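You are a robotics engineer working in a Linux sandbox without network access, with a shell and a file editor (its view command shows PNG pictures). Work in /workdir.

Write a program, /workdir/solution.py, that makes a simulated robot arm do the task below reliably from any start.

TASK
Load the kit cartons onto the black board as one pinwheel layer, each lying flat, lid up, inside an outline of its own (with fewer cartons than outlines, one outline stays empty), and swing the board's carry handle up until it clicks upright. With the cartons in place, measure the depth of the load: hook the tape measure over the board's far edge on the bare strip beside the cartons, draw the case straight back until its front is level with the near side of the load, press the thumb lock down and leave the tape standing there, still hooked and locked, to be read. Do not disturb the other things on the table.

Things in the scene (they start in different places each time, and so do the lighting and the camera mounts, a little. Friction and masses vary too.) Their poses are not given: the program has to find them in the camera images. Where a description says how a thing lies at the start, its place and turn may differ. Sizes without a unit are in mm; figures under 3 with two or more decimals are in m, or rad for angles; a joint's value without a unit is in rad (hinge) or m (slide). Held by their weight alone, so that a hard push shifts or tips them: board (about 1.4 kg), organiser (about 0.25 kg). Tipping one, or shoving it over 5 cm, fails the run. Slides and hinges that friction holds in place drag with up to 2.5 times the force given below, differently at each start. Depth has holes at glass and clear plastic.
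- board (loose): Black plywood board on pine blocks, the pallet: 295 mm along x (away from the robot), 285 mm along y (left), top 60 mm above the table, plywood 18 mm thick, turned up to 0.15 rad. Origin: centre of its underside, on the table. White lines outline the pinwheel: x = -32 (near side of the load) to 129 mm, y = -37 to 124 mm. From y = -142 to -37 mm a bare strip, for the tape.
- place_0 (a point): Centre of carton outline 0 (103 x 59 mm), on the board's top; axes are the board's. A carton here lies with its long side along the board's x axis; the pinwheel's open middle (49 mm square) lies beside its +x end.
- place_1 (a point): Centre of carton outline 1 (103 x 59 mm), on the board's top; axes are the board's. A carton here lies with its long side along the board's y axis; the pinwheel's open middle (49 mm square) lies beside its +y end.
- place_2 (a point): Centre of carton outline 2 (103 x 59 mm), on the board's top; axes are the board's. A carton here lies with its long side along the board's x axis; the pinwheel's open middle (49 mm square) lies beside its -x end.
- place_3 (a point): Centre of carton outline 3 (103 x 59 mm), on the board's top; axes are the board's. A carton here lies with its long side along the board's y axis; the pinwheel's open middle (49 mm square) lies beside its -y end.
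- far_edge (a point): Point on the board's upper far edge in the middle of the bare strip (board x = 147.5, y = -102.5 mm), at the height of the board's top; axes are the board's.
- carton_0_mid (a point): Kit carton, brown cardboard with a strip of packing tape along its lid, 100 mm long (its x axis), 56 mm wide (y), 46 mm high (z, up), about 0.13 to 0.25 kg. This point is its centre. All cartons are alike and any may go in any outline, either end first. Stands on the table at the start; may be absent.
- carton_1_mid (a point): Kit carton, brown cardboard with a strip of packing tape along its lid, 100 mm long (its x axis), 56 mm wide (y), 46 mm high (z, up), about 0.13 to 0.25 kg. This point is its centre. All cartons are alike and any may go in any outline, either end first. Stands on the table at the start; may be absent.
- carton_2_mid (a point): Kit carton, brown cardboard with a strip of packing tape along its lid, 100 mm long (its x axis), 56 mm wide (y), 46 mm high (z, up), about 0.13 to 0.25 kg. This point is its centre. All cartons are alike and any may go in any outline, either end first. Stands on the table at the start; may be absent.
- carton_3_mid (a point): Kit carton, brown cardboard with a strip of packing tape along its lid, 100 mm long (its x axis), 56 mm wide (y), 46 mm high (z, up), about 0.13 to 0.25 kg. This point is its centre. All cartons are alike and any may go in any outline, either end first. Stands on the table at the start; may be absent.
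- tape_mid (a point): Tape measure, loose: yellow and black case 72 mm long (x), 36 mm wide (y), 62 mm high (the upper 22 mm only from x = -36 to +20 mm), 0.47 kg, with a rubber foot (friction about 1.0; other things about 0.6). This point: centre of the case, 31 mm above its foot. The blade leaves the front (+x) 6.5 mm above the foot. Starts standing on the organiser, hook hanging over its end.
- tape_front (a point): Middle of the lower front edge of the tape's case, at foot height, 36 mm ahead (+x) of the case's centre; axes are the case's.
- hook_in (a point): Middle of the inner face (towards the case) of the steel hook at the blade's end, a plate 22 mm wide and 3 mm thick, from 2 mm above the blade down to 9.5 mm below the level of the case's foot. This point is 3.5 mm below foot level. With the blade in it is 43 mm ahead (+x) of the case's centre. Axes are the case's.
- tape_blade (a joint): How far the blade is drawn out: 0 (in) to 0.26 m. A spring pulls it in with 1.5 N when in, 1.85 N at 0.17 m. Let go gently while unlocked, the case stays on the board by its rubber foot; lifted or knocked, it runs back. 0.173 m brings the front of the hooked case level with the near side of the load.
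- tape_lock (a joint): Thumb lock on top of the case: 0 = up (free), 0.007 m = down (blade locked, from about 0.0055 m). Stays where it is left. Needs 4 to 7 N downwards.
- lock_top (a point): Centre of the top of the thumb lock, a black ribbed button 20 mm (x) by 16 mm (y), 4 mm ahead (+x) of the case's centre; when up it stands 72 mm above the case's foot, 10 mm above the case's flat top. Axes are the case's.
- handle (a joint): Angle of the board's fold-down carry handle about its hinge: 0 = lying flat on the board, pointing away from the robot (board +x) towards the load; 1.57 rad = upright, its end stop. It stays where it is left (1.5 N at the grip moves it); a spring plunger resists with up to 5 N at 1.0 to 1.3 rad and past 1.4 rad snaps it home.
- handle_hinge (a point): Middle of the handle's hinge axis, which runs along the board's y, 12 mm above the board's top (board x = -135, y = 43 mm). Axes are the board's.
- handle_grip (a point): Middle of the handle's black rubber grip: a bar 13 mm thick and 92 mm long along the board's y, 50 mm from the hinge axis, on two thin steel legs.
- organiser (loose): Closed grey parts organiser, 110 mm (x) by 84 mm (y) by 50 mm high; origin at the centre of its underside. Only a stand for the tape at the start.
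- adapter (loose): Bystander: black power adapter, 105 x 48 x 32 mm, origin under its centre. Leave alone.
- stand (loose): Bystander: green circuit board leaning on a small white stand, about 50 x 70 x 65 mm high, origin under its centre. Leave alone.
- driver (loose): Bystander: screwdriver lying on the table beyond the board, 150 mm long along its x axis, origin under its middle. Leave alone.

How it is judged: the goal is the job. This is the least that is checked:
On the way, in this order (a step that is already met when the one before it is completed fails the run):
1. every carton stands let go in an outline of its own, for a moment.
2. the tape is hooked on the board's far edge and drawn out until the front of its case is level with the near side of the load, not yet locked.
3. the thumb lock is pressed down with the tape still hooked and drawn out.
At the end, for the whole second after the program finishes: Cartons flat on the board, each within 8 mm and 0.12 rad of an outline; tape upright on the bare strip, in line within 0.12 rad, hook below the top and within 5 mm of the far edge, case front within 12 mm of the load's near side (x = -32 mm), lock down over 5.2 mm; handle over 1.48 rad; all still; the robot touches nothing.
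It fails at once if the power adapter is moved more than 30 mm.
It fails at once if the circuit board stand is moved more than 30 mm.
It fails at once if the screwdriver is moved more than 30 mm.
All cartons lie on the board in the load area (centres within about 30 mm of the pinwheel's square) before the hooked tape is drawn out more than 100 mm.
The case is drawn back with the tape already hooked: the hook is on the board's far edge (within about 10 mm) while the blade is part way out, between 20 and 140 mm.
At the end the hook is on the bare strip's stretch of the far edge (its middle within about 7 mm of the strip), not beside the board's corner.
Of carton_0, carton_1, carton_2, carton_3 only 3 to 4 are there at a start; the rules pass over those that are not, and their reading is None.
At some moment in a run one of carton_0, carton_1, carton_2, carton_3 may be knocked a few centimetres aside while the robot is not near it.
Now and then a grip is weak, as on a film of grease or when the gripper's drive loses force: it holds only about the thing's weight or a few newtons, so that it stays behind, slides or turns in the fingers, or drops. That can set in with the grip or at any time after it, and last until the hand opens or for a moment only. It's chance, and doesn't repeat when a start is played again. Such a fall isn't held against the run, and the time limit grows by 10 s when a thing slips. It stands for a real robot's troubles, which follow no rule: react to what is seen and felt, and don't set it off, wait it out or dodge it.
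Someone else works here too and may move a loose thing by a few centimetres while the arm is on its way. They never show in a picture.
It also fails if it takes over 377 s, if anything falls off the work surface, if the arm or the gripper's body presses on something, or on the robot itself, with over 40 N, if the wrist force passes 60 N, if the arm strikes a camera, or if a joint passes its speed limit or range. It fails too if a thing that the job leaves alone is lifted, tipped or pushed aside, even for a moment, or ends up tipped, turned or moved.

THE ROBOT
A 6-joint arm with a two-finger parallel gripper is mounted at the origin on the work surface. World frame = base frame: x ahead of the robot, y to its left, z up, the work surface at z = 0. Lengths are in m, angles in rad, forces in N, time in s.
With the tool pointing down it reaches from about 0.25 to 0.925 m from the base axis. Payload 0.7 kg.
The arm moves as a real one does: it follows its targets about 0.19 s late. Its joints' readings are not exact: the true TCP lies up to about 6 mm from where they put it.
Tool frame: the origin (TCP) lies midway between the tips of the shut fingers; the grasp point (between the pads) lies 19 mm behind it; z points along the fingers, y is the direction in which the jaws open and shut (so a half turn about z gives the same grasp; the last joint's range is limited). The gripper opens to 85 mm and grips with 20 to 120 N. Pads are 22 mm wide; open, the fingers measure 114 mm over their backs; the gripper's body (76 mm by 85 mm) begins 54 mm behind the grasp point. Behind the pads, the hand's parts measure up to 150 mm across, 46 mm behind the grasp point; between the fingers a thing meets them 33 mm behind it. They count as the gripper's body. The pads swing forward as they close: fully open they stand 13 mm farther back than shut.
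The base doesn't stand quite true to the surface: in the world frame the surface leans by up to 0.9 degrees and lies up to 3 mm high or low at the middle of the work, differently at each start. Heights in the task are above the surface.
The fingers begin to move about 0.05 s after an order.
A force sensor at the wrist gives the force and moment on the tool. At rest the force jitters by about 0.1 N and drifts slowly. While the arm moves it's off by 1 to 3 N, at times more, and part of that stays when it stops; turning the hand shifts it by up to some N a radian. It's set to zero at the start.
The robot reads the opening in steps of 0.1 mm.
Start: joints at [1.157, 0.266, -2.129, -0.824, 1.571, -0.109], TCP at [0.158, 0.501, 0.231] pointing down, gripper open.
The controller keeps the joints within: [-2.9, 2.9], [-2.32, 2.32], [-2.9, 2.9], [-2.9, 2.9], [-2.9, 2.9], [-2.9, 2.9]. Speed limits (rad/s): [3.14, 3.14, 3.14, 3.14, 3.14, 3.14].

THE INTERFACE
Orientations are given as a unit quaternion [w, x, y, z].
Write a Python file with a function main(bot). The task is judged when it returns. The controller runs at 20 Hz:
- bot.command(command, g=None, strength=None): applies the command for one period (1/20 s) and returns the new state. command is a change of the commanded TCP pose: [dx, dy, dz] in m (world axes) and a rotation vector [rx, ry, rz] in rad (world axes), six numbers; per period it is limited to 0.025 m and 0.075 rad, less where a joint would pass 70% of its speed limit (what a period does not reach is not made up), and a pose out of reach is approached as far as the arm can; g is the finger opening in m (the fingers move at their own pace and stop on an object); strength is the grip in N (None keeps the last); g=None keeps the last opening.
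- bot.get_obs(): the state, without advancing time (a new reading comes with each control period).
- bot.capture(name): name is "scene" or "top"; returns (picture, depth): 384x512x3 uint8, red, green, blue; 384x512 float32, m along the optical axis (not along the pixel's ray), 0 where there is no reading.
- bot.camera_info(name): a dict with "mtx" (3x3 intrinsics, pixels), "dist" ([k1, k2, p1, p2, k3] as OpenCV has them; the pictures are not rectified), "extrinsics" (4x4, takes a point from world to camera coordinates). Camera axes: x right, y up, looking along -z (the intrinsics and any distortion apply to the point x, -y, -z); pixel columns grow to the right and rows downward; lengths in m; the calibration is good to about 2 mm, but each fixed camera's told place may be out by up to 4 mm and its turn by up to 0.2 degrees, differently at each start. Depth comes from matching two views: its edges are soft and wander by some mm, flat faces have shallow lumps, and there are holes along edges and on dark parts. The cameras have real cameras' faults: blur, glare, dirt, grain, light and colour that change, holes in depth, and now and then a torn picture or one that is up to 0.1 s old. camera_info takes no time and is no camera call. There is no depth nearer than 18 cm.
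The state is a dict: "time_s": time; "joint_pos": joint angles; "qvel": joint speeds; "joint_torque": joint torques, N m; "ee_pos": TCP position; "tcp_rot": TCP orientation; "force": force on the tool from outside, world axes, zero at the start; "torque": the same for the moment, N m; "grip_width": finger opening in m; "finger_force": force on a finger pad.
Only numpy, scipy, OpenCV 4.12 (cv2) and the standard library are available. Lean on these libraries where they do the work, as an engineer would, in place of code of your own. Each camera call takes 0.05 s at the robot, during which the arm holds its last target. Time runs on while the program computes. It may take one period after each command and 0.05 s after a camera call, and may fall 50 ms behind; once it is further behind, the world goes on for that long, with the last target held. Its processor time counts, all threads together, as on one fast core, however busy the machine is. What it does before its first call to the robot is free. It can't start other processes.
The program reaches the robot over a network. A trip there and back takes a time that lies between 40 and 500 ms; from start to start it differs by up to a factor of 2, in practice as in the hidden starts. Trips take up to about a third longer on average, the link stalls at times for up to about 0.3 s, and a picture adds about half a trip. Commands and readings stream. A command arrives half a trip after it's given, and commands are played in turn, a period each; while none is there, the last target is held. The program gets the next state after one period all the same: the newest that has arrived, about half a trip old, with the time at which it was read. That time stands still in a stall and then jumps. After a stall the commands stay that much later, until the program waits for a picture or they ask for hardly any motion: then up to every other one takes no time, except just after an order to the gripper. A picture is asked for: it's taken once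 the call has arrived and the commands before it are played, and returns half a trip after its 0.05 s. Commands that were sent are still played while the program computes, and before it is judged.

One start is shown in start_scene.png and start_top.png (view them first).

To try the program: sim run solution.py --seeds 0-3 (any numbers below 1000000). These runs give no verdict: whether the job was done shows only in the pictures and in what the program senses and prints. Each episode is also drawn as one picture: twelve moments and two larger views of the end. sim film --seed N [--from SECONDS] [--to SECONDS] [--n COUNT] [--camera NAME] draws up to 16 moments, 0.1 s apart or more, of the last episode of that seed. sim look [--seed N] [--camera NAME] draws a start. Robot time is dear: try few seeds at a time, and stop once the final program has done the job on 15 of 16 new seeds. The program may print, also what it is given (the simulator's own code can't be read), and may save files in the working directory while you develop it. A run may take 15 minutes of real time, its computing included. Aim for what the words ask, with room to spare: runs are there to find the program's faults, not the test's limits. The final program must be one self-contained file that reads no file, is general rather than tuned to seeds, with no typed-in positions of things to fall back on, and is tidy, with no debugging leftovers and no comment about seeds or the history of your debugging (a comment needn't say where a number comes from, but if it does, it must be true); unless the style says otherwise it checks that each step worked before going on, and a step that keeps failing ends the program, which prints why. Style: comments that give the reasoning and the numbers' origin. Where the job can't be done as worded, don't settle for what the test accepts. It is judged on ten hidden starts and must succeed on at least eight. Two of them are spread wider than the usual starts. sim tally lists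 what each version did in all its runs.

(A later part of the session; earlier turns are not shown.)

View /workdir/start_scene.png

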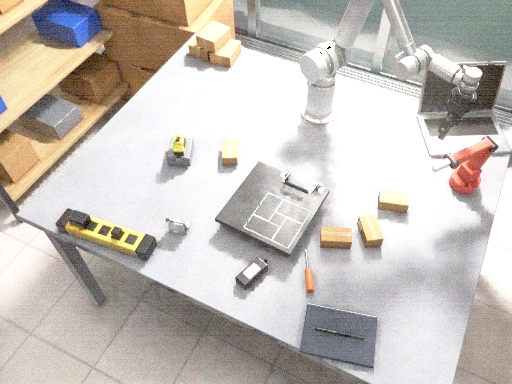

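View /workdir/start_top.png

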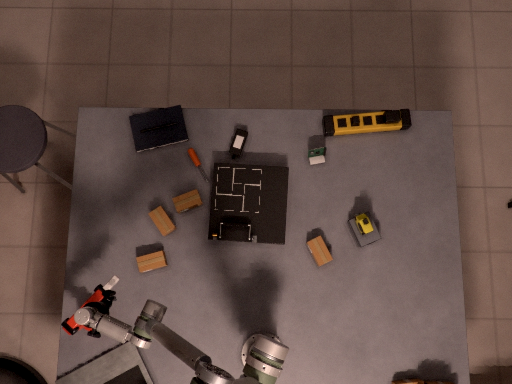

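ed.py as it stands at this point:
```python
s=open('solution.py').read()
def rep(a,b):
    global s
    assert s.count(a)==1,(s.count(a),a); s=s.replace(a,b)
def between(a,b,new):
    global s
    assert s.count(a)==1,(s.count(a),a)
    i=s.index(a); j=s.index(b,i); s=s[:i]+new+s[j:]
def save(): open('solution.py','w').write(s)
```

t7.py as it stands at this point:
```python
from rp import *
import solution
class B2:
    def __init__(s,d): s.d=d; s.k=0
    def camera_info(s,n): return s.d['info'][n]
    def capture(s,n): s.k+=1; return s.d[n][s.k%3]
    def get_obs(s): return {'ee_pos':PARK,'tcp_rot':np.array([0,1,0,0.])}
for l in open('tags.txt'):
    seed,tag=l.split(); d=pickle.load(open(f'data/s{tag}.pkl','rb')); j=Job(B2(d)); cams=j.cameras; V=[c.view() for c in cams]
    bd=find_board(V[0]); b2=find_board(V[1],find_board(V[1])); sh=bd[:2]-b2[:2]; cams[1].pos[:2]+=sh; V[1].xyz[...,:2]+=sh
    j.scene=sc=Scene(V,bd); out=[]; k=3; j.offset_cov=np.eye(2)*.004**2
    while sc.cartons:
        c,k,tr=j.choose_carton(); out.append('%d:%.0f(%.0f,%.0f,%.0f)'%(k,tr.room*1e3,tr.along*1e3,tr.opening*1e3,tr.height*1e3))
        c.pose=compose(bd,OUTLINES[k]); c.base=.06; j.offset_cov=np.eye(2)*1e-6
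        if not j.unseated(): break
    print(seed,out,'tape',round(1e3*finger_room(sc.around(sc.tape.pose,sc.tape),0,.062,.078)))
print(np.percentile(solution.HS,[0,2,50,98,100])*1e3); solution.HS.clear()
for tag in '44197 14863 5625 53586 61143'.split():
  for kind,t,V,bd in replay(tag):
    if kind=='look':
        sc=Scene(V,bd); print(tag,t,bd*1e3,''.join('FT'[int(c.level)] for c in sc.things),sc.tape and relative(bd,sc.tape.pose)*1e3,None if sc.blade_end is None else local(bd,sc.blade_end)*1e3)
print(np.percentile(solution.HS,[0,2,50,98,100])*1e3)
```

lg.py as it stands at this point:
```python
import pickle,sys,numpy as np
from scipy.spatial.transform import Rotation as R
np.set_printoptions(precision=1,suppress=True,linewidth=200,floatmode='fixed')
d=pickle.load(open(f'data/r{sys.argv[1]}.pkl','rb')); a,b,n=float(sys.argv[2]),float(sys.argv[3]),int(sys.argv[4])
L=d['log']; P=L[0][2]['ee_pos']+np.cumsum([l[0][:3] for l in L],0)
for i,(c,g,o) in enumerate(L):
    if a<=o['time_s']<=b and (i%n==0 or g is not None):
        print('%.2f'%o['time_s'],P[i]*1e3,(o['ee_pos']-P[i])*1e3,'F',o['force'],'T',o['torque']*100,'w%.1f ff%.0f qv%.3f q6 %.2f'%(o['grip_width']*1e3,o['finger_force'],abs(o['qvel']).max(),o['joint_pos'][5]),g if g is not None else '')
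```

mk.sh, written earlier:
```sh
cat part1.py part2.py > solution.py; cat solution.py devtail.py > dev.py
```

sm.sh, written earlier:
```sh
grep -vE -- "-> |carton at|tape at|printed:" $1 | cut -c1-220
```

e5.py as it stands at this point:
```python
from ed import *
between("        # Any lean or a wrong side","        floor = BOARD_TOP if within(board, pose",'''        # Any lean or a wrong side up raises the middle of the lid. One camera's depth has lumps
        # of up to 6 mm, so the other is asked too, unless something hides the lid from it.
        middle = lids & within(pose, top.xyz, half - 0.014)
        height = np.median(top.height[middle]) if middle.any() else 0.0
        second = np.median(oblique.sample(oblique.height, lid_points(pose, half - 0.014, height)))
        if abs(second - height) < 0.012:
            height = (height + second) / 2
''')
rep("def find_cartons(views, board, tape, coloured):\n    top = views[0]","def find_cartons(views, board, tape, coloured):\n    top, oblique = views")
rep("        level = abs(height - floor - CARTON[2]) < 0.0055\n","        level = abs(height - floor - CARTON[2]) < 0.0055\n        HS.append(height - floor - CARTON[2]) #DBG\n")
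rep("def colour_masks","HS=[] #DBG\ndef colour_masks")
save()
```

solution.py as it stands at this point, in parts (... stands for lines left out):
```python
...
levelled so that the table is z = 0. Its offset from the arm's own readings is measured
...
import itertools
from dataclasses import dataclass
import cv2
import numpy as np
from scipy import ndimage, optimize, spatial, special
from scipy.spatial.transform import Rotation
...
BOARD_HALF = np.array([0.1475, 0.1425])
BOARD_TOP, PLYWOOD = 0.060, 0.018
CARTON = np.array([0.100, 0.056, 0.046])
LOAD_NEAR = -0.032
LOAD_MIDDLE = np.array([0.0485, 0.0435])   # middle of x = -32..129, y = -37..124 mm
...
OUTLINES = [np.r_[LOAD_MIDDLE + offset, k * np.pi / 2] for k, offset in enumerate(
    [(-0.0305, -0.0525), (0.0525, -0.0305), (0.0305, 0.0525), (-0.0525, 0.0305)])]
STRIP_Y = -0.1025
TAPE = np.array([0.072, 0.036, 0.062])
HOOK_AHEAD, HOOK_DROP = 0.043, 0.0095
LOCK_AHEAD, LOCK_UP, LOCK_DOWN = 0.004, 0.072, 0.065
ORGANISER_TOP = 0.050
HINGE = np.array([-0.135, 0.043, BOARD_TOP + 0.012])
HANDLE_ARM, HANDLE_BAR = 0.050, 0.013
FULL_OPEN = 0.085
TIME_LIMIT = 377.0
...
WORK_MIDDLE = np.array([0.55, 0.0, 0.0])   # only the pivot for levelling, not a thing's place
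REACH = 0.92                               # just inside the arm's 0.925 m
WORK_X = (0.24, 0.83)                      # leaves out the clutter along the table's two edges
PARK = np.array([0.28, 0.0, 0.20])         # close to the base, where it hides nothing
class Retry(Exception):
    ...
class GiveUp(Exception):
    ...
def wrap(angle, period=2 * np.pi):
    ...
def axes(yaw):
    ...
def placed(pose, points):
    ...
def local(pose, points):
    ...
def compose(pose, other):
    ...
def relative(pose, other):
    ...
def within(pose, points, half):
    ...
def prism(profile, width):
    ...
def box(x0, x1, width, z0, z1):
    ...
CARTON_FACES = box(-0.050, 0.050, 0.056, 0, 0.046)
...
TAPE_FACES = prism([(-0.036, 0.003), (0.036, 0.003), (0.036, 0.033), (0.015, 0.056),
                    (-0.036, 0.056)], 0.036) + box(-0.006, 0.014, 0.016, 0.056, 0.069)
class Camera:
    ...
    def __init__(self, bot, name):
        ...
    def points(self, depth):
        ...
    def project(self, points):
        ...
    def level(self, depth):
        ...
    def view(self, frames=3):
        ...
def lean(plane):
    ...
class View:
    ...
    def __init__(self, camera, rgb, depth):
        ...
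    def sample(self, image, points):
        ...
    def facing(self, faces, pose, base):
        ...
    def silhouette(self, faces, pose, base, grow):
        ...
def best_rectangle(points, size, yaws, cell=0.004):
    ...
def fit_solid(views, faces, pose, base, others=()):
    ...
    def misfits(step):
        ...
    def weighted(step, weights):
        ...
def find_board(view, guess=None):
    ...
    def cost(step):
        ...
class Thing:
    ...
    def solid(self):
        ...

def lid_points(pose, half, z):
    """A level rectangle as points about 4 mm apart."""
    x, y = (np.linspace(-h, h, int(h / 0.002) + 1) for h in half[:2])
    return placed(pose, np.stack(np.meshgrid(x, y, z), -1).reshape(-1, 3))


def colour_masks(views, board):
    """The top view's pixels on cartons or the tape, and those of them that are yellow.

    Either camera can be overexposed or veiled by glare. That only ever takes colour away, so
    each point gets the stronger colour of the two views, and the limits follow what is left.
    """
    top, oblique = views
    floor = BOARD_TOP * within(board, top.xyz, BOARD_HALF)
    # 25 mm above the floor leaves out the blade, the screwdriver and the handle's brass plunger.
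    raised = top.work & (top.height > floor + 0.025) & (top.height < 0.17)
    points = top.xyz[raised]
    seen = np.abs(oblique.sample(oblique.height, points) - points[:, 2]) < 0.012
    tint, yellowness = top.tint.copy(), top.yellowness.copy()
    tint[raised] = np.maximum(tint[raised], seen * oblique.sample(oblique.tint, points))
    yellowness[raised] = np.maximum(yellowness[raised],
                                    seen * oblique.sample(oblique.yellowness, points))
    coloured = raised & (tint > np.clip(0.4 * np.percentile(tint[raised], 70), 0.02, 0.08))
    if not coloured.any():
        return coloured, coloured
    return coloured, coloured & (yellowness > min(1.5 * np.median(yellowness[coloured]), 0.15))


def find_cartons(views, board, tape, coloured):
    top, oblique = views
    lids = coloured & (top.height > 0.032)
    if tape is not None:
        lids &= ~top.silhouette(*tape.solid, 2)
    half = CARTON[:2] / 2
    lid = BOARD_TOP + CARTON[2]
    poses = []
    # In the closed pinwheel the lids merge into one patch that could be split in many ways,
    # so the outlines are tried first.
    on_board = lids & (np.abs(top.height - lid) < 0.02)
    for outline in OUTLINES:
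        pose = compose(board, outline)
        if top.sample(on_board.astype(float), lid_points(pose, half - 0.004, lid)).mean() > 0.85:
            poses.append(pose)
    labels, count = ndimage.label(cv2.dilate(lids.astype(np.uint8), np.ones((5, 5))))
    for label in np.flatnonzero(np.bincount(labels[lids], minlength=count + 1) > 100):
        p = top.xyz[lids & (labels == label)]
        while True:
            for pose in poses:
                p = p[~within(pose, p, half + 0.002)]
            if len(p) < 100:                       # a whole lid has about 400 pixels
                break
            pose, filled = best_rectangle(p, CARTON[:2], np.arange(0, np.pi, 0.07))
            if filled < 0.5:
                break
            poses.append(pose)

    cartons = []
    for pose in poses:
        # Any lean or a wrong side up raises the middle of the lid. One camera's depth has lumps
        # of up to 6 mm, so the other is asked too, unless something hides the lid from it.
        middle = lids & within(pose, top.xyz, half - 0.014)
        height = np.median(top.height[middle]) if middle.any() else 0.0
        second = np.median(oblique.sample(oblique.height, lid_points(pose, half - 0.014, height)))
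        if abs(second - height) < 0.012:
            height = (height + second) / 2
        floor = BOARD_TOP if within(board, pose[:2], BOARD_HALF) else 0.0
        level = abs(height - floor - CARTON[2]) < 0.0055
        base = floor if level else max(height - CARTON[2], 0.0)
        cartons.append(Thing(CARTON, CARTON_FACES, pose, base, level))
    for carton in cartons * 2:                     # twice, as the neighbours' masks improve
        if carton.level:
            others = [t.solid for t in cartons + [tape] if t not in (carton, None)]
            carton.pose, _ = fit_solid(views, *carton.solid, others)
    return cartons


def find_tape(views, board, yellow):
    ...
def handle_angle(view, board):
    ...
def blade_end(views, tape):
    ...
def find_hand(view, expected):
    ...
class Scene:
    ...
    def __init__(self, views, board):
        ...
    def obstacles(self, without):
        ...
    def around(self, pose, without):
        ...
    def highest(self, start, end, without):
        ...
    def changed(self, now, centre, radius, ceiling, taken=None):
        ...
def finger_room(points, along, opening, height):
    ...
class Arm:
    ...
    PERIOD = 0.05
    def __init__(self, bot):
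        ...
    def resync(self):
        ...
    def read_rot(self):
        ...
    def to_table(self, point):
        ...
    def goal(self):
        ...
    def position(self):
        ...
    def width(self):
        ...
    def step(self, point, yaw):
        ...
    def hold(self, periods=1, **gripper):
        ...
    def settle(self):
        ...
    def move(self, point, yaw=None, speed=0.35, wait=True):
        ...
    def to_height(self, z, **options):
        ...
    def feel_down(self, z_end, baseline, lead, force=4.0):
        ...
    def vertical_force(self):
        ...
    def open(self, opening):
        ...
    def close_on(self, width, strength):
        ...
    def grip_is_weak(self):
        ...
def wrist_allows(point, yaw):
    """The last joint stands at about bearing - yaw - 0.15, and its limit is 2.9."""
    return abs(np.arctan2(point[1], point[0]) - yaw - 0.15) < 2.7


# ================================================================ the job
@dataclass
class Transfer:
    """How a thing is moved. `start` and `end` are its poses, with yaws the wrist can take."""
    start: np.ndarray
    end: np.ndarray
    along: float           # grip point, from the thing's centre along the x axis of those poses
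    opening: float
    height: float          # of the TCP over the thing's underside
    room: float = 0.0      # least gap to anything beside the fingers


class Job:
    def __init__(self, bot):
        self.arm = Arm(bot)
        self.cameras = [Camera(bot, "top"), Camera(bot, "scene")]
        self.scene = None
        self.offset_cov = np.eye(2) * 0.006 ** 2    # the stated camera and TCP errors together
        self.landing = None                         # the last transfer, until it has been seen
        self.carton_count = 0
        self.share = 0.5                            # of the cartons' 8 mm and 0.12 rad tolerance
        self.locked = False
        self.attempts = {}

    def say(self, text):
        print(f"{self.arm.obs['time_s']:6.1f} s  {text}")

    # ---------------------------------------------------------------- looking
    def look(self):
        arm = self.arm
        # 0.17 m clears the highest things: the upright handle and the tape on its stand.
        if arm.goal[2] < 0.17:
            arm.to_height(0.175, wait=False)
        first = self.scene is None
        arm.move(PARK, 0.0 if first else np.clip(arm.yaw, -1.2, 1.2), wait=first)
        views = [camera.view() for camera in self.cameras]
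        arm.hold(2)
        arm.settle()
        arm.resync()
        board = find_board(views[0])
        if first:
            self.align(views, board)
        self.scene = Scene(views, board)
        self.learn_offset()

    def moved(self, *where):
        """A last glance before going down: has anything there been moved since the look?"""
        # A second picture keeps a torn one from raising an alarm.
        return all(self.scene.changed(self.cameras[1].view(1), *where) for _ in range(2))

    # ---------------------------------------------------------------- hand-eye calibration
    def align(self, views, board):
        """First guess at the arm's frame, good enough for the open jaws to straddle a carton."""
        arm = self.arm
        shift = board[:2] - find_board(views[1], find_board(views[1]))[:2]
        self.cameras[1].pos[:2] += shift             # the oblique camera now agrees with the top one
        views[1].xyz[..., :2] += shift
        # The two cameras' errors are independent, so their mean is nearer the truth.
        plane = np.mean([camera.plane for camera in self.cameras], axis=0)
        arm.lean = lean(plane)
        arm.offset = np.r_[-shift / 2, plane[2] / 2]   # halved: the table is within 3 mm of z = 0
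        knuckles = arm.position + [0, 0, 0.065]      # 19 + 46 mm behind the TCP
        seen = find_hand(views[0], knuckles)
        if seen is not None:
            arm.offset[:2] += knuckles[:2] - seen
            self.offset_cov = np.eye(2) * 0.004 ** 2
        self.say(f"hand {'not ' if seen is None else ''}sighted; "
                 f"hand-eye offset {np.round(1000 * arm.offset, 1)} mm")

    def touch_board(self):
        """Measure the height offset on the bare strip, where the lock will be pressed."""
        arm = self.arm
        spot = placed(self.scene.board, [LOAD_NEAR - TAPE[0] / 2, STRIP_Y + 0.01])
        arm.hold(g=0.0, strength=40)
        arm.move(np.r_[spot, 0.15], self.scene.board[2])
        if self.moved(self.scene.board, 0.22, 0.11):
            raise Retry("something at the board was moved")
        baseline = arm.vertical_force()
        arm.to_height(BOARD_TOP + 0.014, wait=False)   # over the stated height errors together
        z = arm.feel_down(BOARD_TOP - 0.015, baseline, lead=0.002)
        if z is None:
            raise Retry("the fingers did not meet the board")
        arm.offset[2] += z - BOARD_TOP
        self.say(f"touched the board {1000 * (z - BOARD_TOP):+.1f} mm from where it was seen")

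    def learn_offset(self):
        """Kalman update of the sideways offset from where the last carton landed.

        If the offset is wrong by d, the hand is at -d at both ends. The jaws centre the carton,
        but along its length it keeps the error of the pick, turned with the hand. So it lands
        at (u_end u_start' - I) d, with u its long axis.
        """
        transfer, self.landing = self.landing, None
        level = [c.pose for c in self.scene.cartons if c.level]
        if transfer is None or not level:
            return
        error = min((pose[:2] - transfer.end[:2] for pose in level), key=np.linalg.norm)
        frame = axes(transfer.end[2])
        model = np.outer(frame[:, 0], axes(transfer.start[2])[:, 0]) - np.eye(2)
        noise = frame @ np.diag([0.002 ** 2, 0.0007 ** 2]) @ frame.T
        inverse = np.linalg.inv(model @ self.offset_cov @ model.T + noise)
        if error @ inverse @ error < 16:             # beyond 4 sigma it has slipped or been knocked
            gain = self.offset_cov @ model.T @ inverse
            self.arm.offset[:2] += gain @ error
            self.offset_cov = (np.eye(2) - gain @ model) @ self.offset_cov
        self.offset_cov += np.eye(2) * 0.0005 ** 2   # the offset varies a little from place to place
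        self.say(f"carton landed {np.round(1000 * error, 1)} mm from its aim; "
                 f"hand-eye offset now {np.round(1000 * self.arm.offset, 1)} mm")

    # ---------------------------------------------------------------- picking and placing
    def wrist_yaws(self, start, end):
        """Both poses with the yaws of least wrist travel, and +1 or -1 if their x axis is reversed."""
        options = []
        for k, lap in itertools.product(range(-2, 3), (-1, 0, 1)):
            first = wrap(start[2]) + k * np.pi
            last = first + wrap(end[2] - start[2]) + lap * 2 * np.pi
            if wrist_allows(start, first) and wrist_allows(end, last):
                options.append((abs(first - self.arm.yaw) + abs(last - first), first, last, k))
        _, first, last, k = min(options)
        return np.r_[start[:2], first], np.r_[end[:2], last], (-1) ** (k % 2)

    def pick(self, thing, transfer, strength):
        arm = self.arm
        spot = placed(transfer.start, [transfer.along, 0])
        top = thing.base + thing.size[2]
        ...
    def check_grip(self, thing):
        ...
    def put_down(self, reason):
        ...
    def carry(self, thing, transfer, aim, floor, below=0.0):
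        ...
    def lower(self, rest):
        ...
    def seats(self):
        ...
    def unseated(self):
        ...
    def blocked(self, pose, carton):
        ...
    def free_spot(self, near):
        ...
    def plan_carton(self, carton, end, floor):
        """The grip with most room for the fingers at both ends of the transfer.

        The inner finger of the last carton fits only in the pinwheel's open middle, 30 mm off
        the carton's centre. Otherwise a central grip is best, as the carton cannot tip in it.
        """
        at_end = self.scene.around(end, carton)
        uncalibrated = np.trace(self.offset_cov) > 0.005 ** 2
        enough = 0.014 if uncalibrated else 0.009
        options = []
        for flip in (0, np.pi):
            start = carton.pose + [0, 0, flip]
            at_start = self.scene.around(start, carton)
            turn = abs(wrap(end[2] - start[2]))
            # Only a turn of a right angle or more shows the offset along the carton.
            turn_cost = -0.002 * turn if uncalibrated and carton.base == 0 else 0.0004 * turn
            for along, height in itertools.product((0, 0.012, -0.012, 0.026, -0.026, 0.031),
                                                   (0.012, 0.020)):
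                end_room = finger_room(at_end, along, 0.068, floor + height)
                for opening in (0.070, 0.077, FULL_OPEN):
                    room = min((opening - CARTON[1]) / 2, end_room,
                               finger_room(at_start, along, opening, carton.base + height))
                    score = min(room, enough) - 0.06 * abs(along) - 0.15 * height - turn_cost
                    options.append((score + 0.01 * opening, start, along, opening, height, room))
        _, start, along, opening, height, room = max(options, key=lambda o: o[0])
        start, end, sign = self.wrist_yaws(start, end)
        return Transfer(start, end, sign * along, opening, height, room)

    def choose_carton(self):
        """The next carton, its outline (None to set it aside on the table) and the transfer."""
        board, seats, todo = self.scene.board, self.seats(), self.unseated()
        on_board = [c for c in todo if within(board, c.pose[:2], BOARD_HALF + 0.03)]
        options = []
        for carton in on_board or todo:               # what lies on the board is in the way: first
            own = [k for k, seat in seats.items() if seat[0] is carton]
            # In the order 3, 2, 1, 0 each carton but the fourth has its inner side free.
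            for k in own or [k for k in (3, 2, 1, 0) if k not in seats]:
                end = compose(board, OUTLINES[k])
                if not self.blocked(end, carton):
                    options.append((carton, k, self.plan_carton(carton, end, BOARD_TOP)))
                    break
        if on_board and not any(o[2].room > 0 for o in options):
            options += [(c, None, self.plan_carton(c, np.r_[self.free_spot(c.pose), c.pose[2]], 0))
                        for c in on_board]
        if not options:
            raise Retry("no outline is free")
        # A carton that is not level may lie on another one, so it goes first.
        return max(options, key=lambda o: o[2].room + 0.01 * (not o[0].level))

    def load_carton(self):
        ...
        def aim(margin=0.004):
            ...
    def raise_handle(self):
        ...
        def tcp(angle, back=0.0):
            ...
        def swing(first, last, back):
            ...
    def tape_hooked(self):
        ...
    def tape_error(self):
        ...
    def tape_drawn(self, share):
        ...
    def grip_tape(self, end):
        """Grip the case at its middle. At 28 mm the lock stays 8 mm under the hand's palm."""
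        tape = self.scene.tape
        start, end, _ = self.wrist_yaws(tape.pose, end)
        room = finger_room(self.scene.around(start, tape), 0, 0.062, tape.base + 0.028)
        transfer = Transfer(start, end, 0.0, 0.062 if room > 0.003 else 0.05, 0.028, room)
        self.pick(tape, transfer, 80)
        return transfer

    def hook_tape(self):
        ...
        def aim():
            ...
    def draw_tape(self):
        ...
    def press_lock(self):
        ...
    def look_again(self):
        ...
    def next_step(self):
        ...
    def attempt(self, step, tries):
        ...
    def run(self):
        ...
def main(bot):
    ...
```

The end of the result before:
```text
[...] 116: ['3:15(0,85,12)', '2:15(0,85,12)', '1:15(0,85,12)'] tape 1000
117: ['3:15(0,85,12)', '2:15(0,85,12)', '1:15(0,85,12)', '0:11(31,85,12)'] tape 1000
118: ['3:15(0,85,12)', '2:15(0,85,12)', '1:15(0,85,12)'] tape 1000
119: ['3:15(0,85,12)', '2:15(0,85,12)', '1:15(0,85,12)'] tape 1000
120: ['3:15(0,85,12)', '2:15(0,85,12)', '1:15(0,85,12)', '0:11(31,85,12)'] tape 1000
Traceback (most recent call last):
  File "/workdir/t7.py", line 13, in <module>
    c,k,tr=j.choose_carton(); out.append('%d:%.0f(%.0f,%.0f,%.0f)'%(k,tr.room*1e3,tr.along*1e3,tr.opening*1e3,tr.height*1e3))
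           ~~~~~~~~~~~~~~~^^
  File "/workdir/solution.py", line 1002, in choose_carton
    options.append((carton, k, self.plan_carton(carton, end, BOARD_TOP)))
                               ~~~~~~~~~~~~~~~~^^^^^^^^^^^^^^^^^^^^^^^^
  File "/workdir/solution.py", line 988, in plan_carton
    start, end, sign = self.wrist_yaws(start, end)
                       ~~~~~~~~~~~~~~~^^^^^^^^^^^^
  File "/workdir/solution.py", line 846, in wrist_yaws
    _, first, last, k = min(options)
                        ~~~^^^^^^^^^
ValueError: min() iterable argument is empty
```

```bash
cd /workdir; cat > e6.py <<'E'
from ed import *
between("    def wrist_yaws(self","    def pick(",'''    def wrist_yaws(self, start, end):
        """Both poses, given the hand's yaws with least wrist travel (a half turn of both is the
        same grip). None if the turn is near a half turn and the wrist's range does not cover it."""
        options = []
        for k, lap in itertools.product(range(-2, 3), (-1, 0, 1)):
            first = wrap(start[2]) + k * np.pi
            last = first + wrap(end[2] - start[2]) + lap * 2 * np.pi
            if wrist_allows(start, first) and wrist_allows(end, last):
                options.append((abs(first - self.arm.yaw) + 2 * abs(last - first), first, last))
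        if not options:
            return None
        _, first, last = min(options)
        return np.r_[start[:2], first], np.r_[end[:2], last]

''')
between("        at_end = self.scene.around(end, carton)\n","    def choose_carton",'''        uncalibrated = np.trace(self.offset_cov) > 0.005 ** 2
        enough = 0.014 if uncalibrated else 0.009
        options = []
        for flip in (0, np.pi):                        # either end first; one of them always works
            poses = self.wrist_yaws(carton.pose + [0, 0, flip], end)
            if poses is None:
                continue
            at_start, at_end = (self.scene.around(pose, carton) for pose in poses)
            turn = abs(wrap(poses[1][2] - poses[0][2]))
            # Only a turn of a right angle or more shows the offset along the carton.
            turn_cost = -0.002 * turn if uncalibrated and carton.base == 0 else 0.0004 * turn
            for along, height in itertools.product((0, 0.012, -0.012, 0.026, -0.026, 0.031, -0.031),
                                                   (0.012, 0.020)):
                end_room = finger_room(at_end, along, 0.070, floor + height)
                for opening in (0.070, 0.077, FULL_OPEN):
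                    room = min((opening - CARTON[1]) / 2, end_room,
                               finger_room(at_start, along, opening, carton.base + height))
                    # Room comes first, up to `enough`; then a central, deep and wide grip.
                    score = (min(room, enough) - turn_cost
                             - 0.06 * abs(along) - 0.15 * height + 0.01 * opening)
                    options.append((score, Transfer(*poses, along, opening, height, room)))
        return max(options, key=lambda option: option[0])[1]

''')
rep('''        start, end, _ = self.wrist_yaws(tape.pose, end)
''','''        poses = self.wrist_yaws(tape.pose, end)
        if poses is None:
            raise Retry("the wrist cannot turn the tape round")
        start, end = poses
''')
rep("        level = abs(height - floor - CARTON[2]) < 0.0055\n","        level = abs(height - floor - CARTON[2]) < 0.0055\n        HS.append(height - floor - CARTON[2]) #DBG\n")
rep("def colour_masks","HS=[] #DBG\ndef colour_masks")
save()
E
python3 e6.py; OMP_NUM_THREADS=1 python3 t7.py | tail -n +20; sed -i '/#DBG/d' solution.py
```

```text
119: ['3:15(0,85,12)', '2:15(0,85,12)', '1:15(0,85,12)'] tape 1000
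120: ['3:15(0,85,12)', '2:15(0,85,12)', '1:15(0,85,12)', '0:11(31,85,12)'] tape 1000
121: ['3:15(0,85,12)', '2:15(0,85,12)', '1:15(0,85,12)', '0:7(26,70,20)'] tape 1000
122: ['3:15(0,85,12)', '2:15(0,85,12)', '1:15(0,85,12)', '0:11(31,85,12)'] tape 1000
123: ['3:15(-12,85,12)', '2:15(0,85,12)', '1:15(0,85,12)', '0:9(31,77,12)'] tape 1000
124: ['3:15(0,85,12)', '2:15(0,85,12)', '1:15(0,85,12)', '0:11(31,85,20)'] tape 1000
125: ['3:15(0,85,12)', '2:15(0,85,12)', '1:15(0,85,12)'] tape 1000
126: ['3:15(0,85,12)', '2:15(0,85,12)', '1:15(0,85,12)'] tape 1000
127: ['3:15(0,85,20)', '2:15(0,85,12)', '1:15(0,85,12)', '0:11(31,85,12)'] tape 1000
128: ['3:15(0,85,12)', '2:15(0,85,12)', '1:15(0,85,12)', '0:11(31,85,12)'] tape 1000
129: ['3:15(0,85,12)', '2:15(0,85,12)', '1:15(0,85,12)', '0:11(31,85,12)'] tape 1000
[-3.1 -2.4 -0.3  2.4  2.4]
44197 2.8417 [567.6  27.6  83.7] TTTTT [ -1.6 271.7  26.8] None
44197 12.8083 [567.5  27.6  83.3] TTTTT [ -1.5 271.7  24.5] None
44197 34.375 [568.8  27.9  82.2] TTTTT [ -3.2 271.4  21.1] None
44197 36.375 [568.8  28.   81.9] TTTTT [ -3.3 271.4  24. ] None
44197 38.3917 [568.9  28.   82.5] TTTTT [ -3.2 271.4  22.2] None
44197 51.925 [568.8  28.   82.3] TTTTT [ -3.4 273.5   2.7] None
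44197 53.7667 [568.8  27.8  81.4] TTTTT [ -3.5 273.6   7. ] None
44197 55.825 [568.8  27.9  81.2] TTTTT [ -3.5 273.5   6.3] None
14863 2.825 [ 535.1   31.1 -139.2] TTTTT [-151.4  448.2  263.5] None
14863 13.0667 [ 535.    31.2 -140. ] TTTTT [-151.7  448.   265.6] None
14863 34.9167 [ 536.8   31.1 -141.8] TTTTT [-154.2  447.6  267.3] None
14863 50.025 [ 536.8   31.  -141.8] TTTTT [-154.3  447.7  268. ] None
14863 73.8333 [ 537.3   30.9 -142.6] TTTTT [-155.1  447.5  267.5] None
14863 95.0083 [ 537.1   31.  -142.7] TTTTT [-155.   447.6  263.5] None
14863 97.075 [ 537.1   30.8 -143.8] TTTTT [-155.5  447.5  269.7] None
14863 99.1583 [ 537.1   31.  -142.6] TTTTT [-155.1  447.5  264.4] None
14863 101.2833 [ 537.    30.9 -143.6] TTTTT [-155.4  447.5  266.7] None
14863 103.35 [ 537.2   30.8 -143. ] TTTTT [-155.3  447.6  265.7] None
5625 2.825 [548.7  63.5  86.3] TTTT [  31.5  354.1 -978.2] None
5625 13.325 [548.6  63.5  85.6] TTTT [  31.3  354.2 -977. ] None
5625 20.8583 [548.7  63.5  86.4] TTTT [  31.5  354.1 -978.1] None
5625 36.8583 [548.7  63.5  85.9] TTTT [  31.4  354.1 -976.3] None
5625 60.6583 [550.2  64.2  86.3] TTTT [  30.   353.5 -980.7] None
5625 84.3583 [550.5  64.3  83.7] TTTT [  28.7  353.6 -978.1] None
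5625 91.1083 [550.6  64.2  83.8] TTTT [  28.7  353.6 -977.4] None
5625 116.0167 [551.5  64.3  83.8] TTTT [  27.7  353.6 -977. ] None
5625 131.5667 [551.8  64.3  83.4] TTTT [  27.3  353.7 -973.5] None
5625 148.2917 [552.9  64.3  83.1] TTTT [  26.1  353.7 -975.4] None
5625 172.5917 [553.   64.5  84.7] TTTT [ 114.3 -102.1   12.4] None
5625 174.8583 [552.6  64.5  85.4] TTTT [ 114.6 -102.2   12.4] None
5625 194.3333 [553.   64.5  84.1] TTTT [ -66.1 -101.7   17.2] [ 144.  -103.2]
5625 203.7833 [553.1  64.5  84.5] TTTT [ -65.9 -101.5   17.2] [ 144.1 -103.1]
53586 2.8417 [ 548.9   61.3 -121.8] TTTTT [  37.4 -248.4  410.4] None
53586 32.9583 [ 551.    61.5 -121.3] TTTTT [  35.3 -248.9  409.4] None
53586 46.4333 [ 550.9   61.5 -121.2] TTTTT [  35.3 -248.9  406.1] None
53586 67.95 [ 551.1   61.6 -119.6] TTTTT [  34.8 -249.1  404.6] None
53586 87.1917 [ 551.3   61.5 -123.6] TTTTT [  35.6 -248.8  412.7] None
53586 100.95 [ 551.4   61.6 -122.8] TTTTT [  35.3 -248.9  407.7] None
53586 122.6167 [ 551.8   61.4 -125.2] TTTTT [  35.5 -248.7  411.8] None
53586 142.9917 [ 552.    61.4 -124.6] TTTTT [  35.  -248.8  411. ] None
53586 158.4917 [ 553.3   61.  -124. ] TTTTT [  33.7 -248.5  413.5] None
53586 178.3167 [ 554.    60.9 -120.3] TTTTT [ 112.8 -101.8   -3.3] None
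53586 195.4917 [ 553.8   60.8 -121. ] TTTTT [ -66.8 -102.7   10.2] [ 143.3 -105.6]
53586 204.025 [ 553.7   60.9 -120.7] TTTTT [ -66.2 -102.6    8.3] [ 143.9 -105.7]
61143 2.8333 [559.   -9.3 -63.9] TTTTT [ -17.6 -286.   281.4] None
61143 30.7167 [560.4  -8.7 -67.6] TTTTT [ -17.9 -286.7  284.3] None
61143 52.5167 [560.3  -8.7 -67.4] TTTTT [ -17.9 -286.5  283.8] None
61143 76.0417 [560.8  -8.8 -69.8] TTTTT [ -17.6 -286.6  286. ] None
61143 96.0667 [560.9  -9.  -72.1] TTTTT [ -17.  -286.5  284.4] None
61143 109.5333 [560.9  -9.  -71.7] TTTTT [ -17.1 -286.5  289. ] None
61143 132.1083 [560.9  -9.  -71.9] TTTTT [ -17.1 -286.5  287.7] None
61143 148.3667 [561.   -9.  -72.5] TTTTT [ -17.2 -286.4  288.3] None
61143 169.2 [560.9  -8.7 -67.4] TTTTT [ 112.5 -101.     7.4] None
61143 187.8083 [561.   -8.8 -73.3] TTTTT [-65.8 -97.4  28.8] [146.3 -97.7]
61143 196.975 [561.   -8.8 -72.4] TTTTT [-65.6 -97.5  47.2] [146.6 -97.2]
[-2.9 -2.5 -0.4  1.4  1.6]
```

```bash
cd /workdir; cat > sl.py <<'E'
import pickle,sys,numpy as np
for tag in sys.argv[1:]:
    L=pickle.load(open(f'data/r{tag}.pkl','rb'))['log']; g=None; held=None; weak=False
    for c,gg,o in L:
        if gg is not None: g=gg
        if g!=0: held=None; weak=False; continue
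        if held is None and o['finger_force']>45 and o['grip_width']>.03: held=o
        if held is not None:
            if not weak and o['finger_force']<20: weak=True; print(tag,'weak at %.1f, %.1f s after grip'%(o['time_s'],o['time_s']-held['time_s']),(o['ee_pos']-held['ee_pos']).round(3),'ff %.0f'%o['finger_force'],'w',held['grip_width'])
            if o['grip_width']<held['grip_width']-.006: print(tag,'  lost at %.1f'%o['time_s'],(o['ee_pos']-held['ee_pos']).round(3)); held=None
E
python3 sl.py 28212 5625 2260 4786 8277 53586 4844 61143; python3 lg.py 4786 91 99 5;  sh mk.sh; sim run dev.py --seeds 9,11,12,13 > out3.txt; sh sm.sh out3.txt
```

```text
28212 weak at 98.5, 0.2 s after grip [ 0. -0. -0.] ff 17 w 0.055278
28212   lost at 99.1 [ 0.    -0.     0.041]
28212 weak at 111.0, 0.3 s after grip [ 0. -0. -0.] ff 14 w 0.055278
28212   lost at 111.5 [ 0.    -0.     0.037]
2260 weak at 24.7, 2.7 s after grip [ 0.002 -0.038  0.108] ff 19 w 0.055389
2260   lost at 24.9 [ 0.002 -0.065  0.108]
91.12 [458.1  17.0 103.8] [ 0.6  0.9 -0.5] F [ -6.4 -11.6  -7.2] T [-75.0  66.3  17.1] w12.4 ff11 qv0.030 q6 1.52 
91.17 [458.1  17.0 103.8] [ 0.5  0.9 -0.1] F [ -5.6 -11.8  -7.4] T [-77.0  55.8  17.6] w12.4 ff11 qv0.023 q6 1.52 0.034
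91.37 [458.1  17.0 103.8] [0.5 1.0 0.8] F [-1.7 -8.5  0.6] T [-24.6   2.3  29.8] w19.5 ff0 qv0.021 q6 1.52 
91.62 [456.2  17.0 103.9] [2.6 0.9 1.2] F [-2.5 -8.7  0.2] T [-25.2   7.4  29.8] w34.0 ff0 qv0.002 q6 1.52 
91.87 [449.5  17.3 103.9] [8.5 0.7 0.9] F [-2.6 -9.3  0.2] T [-26.1   6.4  30.7] w34.0 ff0 qv0.045 q6 1.52 
92.12 [447.6  17.4 103.9] [4.6 0.4 0.3] F [-2.7 -8.2 -0.2] T [-25.4   6.5  29.6] w34.0 ff0 qv0.045 q6 1.52 
92.37 [447.6  17.4 103.9] [0.9 0.3 0.5] F [-2.7 -8.2  0.1] T [-25.6   7.6  29.3] w34.0 ff0 qv0.025 q6 1.52 
92.62 [443.9  17.5 107.0] [ 4.0  0.2 -2.5] F [-2.7 -8.4  0.1] T [-24.3   8.3  29.5] w34.0 ff0 qv0.004 q6 1.52 
92.87 [438.8  17.7 110.3] [ 7.6  0.0 -3.8] F [-1.0 -8.7 -1.4] T [-26.0 -15.9  28.6] w34.0 ff1 qv0.058 q6 1.52 
93.11 [433.3  17.9 112.9] [ 9.3 -0.1 -2.8] F [ 0.5 -8.1  0.6] T [-23.1 -45.7  26.7] w34.0 ff1 qv0.048 q6 1.52 
93.37 [427.6  18.1 114.9] [11.4 -0.2 -2.0] F [ 3.5 -8.1  4.3] T [ -18.9 -107.7   25.6] w34.0 ff3 qv0.051 q6 1.52 
93.62 [421.6  18.4 116.2] [11.4 -0.3 -1.1] F [ 2.0 -9.4  2.7] T [-38.8 -86.0  26.1] w34.0 ff2 qv0.063 q6 1.52 
93.86 [416.8  18.6 116.6] [ 8.1  0.0 -1.7] F [-1.8 -8.5  0.7] T [-25.7 -11.0  28.7] w34.0 ff0 qv0.069 q6 1.52 
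94.12 [416.8  18.6 116.6] [ 2.1  0.3 -0.5] F [-2.7 -9.1  0.1] T [-26.4   4.0  30.8] w34.0 ff0 qv0.058 q6 1.52 
94.37 [419.0  18.5 116.6] [-2.1  0.4  0.3] F [-2.8 -8.6 -0.0] T [-25.4   7.2  30.0] w34.0 ff0 qv0.007 q6 1.52 
94.62 [425.3  18.2 116.6] [-8.4  0.6  0.4] F [-2.7 -8.5 -0.0] T [-25.1   7.3  30.6] w34.0 ff0 qv0.002 q6 1.52 
94.87 [425.3  18.2 116.6] [-1.4 -0.0  2.3] F [-2.8 -8.8 -0.5] T [-26.8   7.8  30.9] w34.0 ff0 qv0.047 q6 1.52 
95.11 [425.3  18.2 121.2] [-0.1 -0.1 -3.4] F [-2.7 -8.7  0.2] T [-25.1   7.6  30.3] w34.0 ff0 qv0.015 q6 1.52 
95.37 [425.6  18.2 155.3] [ -1.4  -0.0 -38.2] F [-3.0 -7.9 -0.5] T [-24.2   6.7  30.3] w34.0 ff0 qv0.236 q6 1.52 
95.62 [425.9  18.2 178.6] [ -1.0  -0.1 -36.7] F [-3.3 -7.6  0.1] T [-24.4   6.6  30.2] w34.0 ff0 qv0.610 q6 1.52 
95.86 [399.2  14.3 183.6] [ 26.8   3.8 -12.7] F [-2.7 -8.7  0.5] T [-25.5   6.5  30.3] w34.0 ff0 qv0.273 q6 1.52 
96.12 [343.3   6.1 193.9] [ 68.1  10.5 -11.6] F [-0.9 -8.6  0.3] T [-24.6   1.3  28.7] w34.0 ff0 qv0.482 q6 1.46 
96.37 [294.8  -1.0 203.0] [ 68.5  10.2 -10.7] F [-0.5 -9.6  0.9] T [-26.4   3.5  31.0] w34.0 ff0 qv0.789 q6 1.28 
98.05 [284.3  -2.5 204.9] [0.1 0.3 0.5] F [-0.2 -8.5 -0.2] T [-25.1  -1.2  29.3] w34.0 ff0 qv0.002 q6 0.99 
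98.70 [284.3  -2.5 204.9] [0.1 0.3 0.5] F [-0.3 -8.6 -0.2] T [-25.4  -0.4  29.8] w34.0 ff0 qv0.004 q6 0.99 0.062
98.90 [288.3   8.4 204.5] [ -3.9 -10.7   0.9] F [-0.2 -8.5 -0.1] T [-25.0   0.0  29.8] w41.1 ff0 qv0.003 q6 0.99 
seed 9: ran (199.94 s, 9.73 s of it while the program computed)
  peaks (forces smoothed over 0.04 s; joint_speed as a share of its limit): {'wrist_N': 29.98, 'joint_speed': 0.46}; upsets: ['carton_3 knocked at 43.2 s', 'carton_0 was moved 22 mm at 55.2 s']
    tag 44197
       4.3 s  hand sighted; hand-eye offset [-4.  -3.   0.3] mm
      11.3 s  touched the board -0.1 mm from where it was seen
      36.2 s  carton landed [0.6 5.4] mm from its aim; hand-eye offset now [-4.8 -6.2  0.2] mm
      51.1 s  carton landed [-0.2 -0.6] mm from its aim; hand-eye offset now [-4.7 -6.3  0.2] mm
      56.1 s  load_carton broke off: something was moved while the arm was on its way
      84.2 s  carton landed [ 3.2 -0.7] mm from its aim; hand-eye offset now [-5.  -5.3  0.2] mm
     108.2 s  carton landed [-1.1  1.6] mm from its aim; hand-eye offset now [-4.4 -5.2  0.2] mm
     130.1 s  carton landed [-1.7 -0.4] mm from its aim; hand-eye offset now [-4.3 -5.2  0.2] mm
     194.7 s  lock pressed to 65.1 mm over the board
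     197.9 s  done: cartons off by 2.0 mm / 0.004 rad, 2.1 mm / 0.025 rad, 2.2 mm / 0.001 rad, 1.1 mm / 0.010 rad; handle at 1.58 rad; tape front off by +2.8 mm, turned -0.022 rad, locked
seed 11: ran (199.62 s, 8.77 s of it while the program computed)
  peaks (forces smoothed over 0.04 s; joint_speed as a share of its limit): {'wrist_N': 34.56, 'joint_speed': 0.45}; upsets: ['carton_2 knocked at 25.6 s']
    tag 14863
       4.6 s  hand sighted; hand-eye offset [ 5.  -0.9 -2.2] mm
      12.0 s  touched the board -0.4 mm from where it was seen
      37.8 s  carton landed [-0.8  4.7] mm from its aim; hand-eye offset now [ 5.9 -4.4 -2.5] mm
      53.5 s  carton landed [0.1 0.3] mm from its aim; hand-eye offset now [ 5.9 -4.4 -2.5] mm
      77.9 s  carton landed [-2.4  0.5] mm from its aim; hand-eye offset now [ 6.  -4.3 -2.5] mm
     101.1 s  carton landed [-0.   0.8] mm from its aim; hand-eye offset now [ 6.  -4.4 -2.5] mm
     124.4 s  carton landed [ 3.1 -0.1] mm from its aim; hand-eye offset now [ 6.  -4.5 -2.5] mm
     194.4 s  lock pressed to 65.1 mm over the board
     197.7 s  done: cartons off by 3.4 mm / 0.014 rad, 1.1 mm / 0.014 rad, 2.0 mm / 0.021 rad, 1.0 mm / 0.004 rad; handle at 1.52 rad; tape front off by +2.6 mm, turned +0.006 rad, locked
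seed 12: ran (195.0 s, 7.56 s of it while the program computed)
  peaks (forces smoothed over 0.04 s; joint_speed as a share of its limit): {'wrist_N': 33.33, 'joint_speed': 0.53}; upsets: ['carton_1 knocked at 33.3 s']
    tag 47907
       4.3 s  hand sighted; hand-eye offset [-2.5 -4.4 -1.2] mm
      10.5 s  touched the board +3.1 mm from where it was seen
      35.1 s  carton landed [53.9 10.3] mm from its aim; hand-eye offset now [-2.5 -4.4  1.8] mm
      53.0 s  carton landed [-1.8  0. ] mm from its aim; hand-eye offset now [-0.8 -4.6  1.8] mm
      77.0 s  carton landed [1.8 3. ] mm from its aim; hand-eye offset now [-1.  -7.5  1.8] mm
     101.6 s  carton landed [-0.1 -1.4] mm from its aim; hand-eye offset now [-0.9 -7.3  1.8] mm
     124.0 s  carton landed [0.3 0.1] mm from its aim; hand-eye offset now [-0.9 -7.4  1.8] mm
     189.7 s  lock pressed to 65.1 mm over the board
     192.8 s  done: cartons off by 0.4 mm / 0.003 rad, 2.0 mm / 0.005 rad, 3.5 mm / 0.002 rad, 2.4 mm / 0.009 rad; handle at 1.57 rad; tape front off by +1.3 mm, turned -0.009 rad, locked
seed 13: ran (200.57 s, 11.01 s of it while the program computed)
  peaks (forces smoothed over 0.04 s; joint_speed as a share of its limit): {'wrist_N': 37.77, 'joint_speed': 0.46}; upsets: ['carton_0 was moved 32 mm at 6.8 s', 'carton_0 knocked at 57.1 s']
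    tag 32401
       4.4 s  hand sighted; hand-eye offset [-1.9 -3.2 -0.1] mm
      11.5 s  touched the board +0.9 mm from where it was seen
      36.2 s  carton landed [0.4 0.6] mm from its aim; hand-eye offset now [-2.2 -3.5  0.8] mm
      59.3 s  carton landed [-85.4 -15.4] mm from its aim; hand-eye offset now [-2.2 -3.5  0.8] mm
      67.1 s  load_carton broke off: a finger came down on something
      78.8 s  load_carton broke off: a finger came down on something
      90.4 s  load_carton broke off: a finger came down on something
     101.9 s  load_carton broke off: a finger came down on something
     113.1 s  load_carton broke off: a finger came down on something
     124.6 s  load_carton broke off: a finger came down on something
     136.1 s  load_carton broke off: a finger came down on something
     148.0 s  load_carton broke off: a finger came down on something
     159.6 s  load_carton broke off: a finger came down on something
     171.4 s  load_carton broke off: a finger came down on something
     182.3 s  load_carton broke off: a finger came down on something
     194.0 s  load_carton broke off: a finger came down on something
     198.1 s  stopped: load_carton has not worked in 14 tries
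seed 9 drawn, picture: /workdir/pics/film_57_9.png
seed 11 drawn, picture: /workdir/pics/film_57_11.png
seed 12 drawn, picture: /workdir/pics/film_57_12.png
seed 13 drawn, picture: /workdir/pics/film_57_13.png
4 run
```

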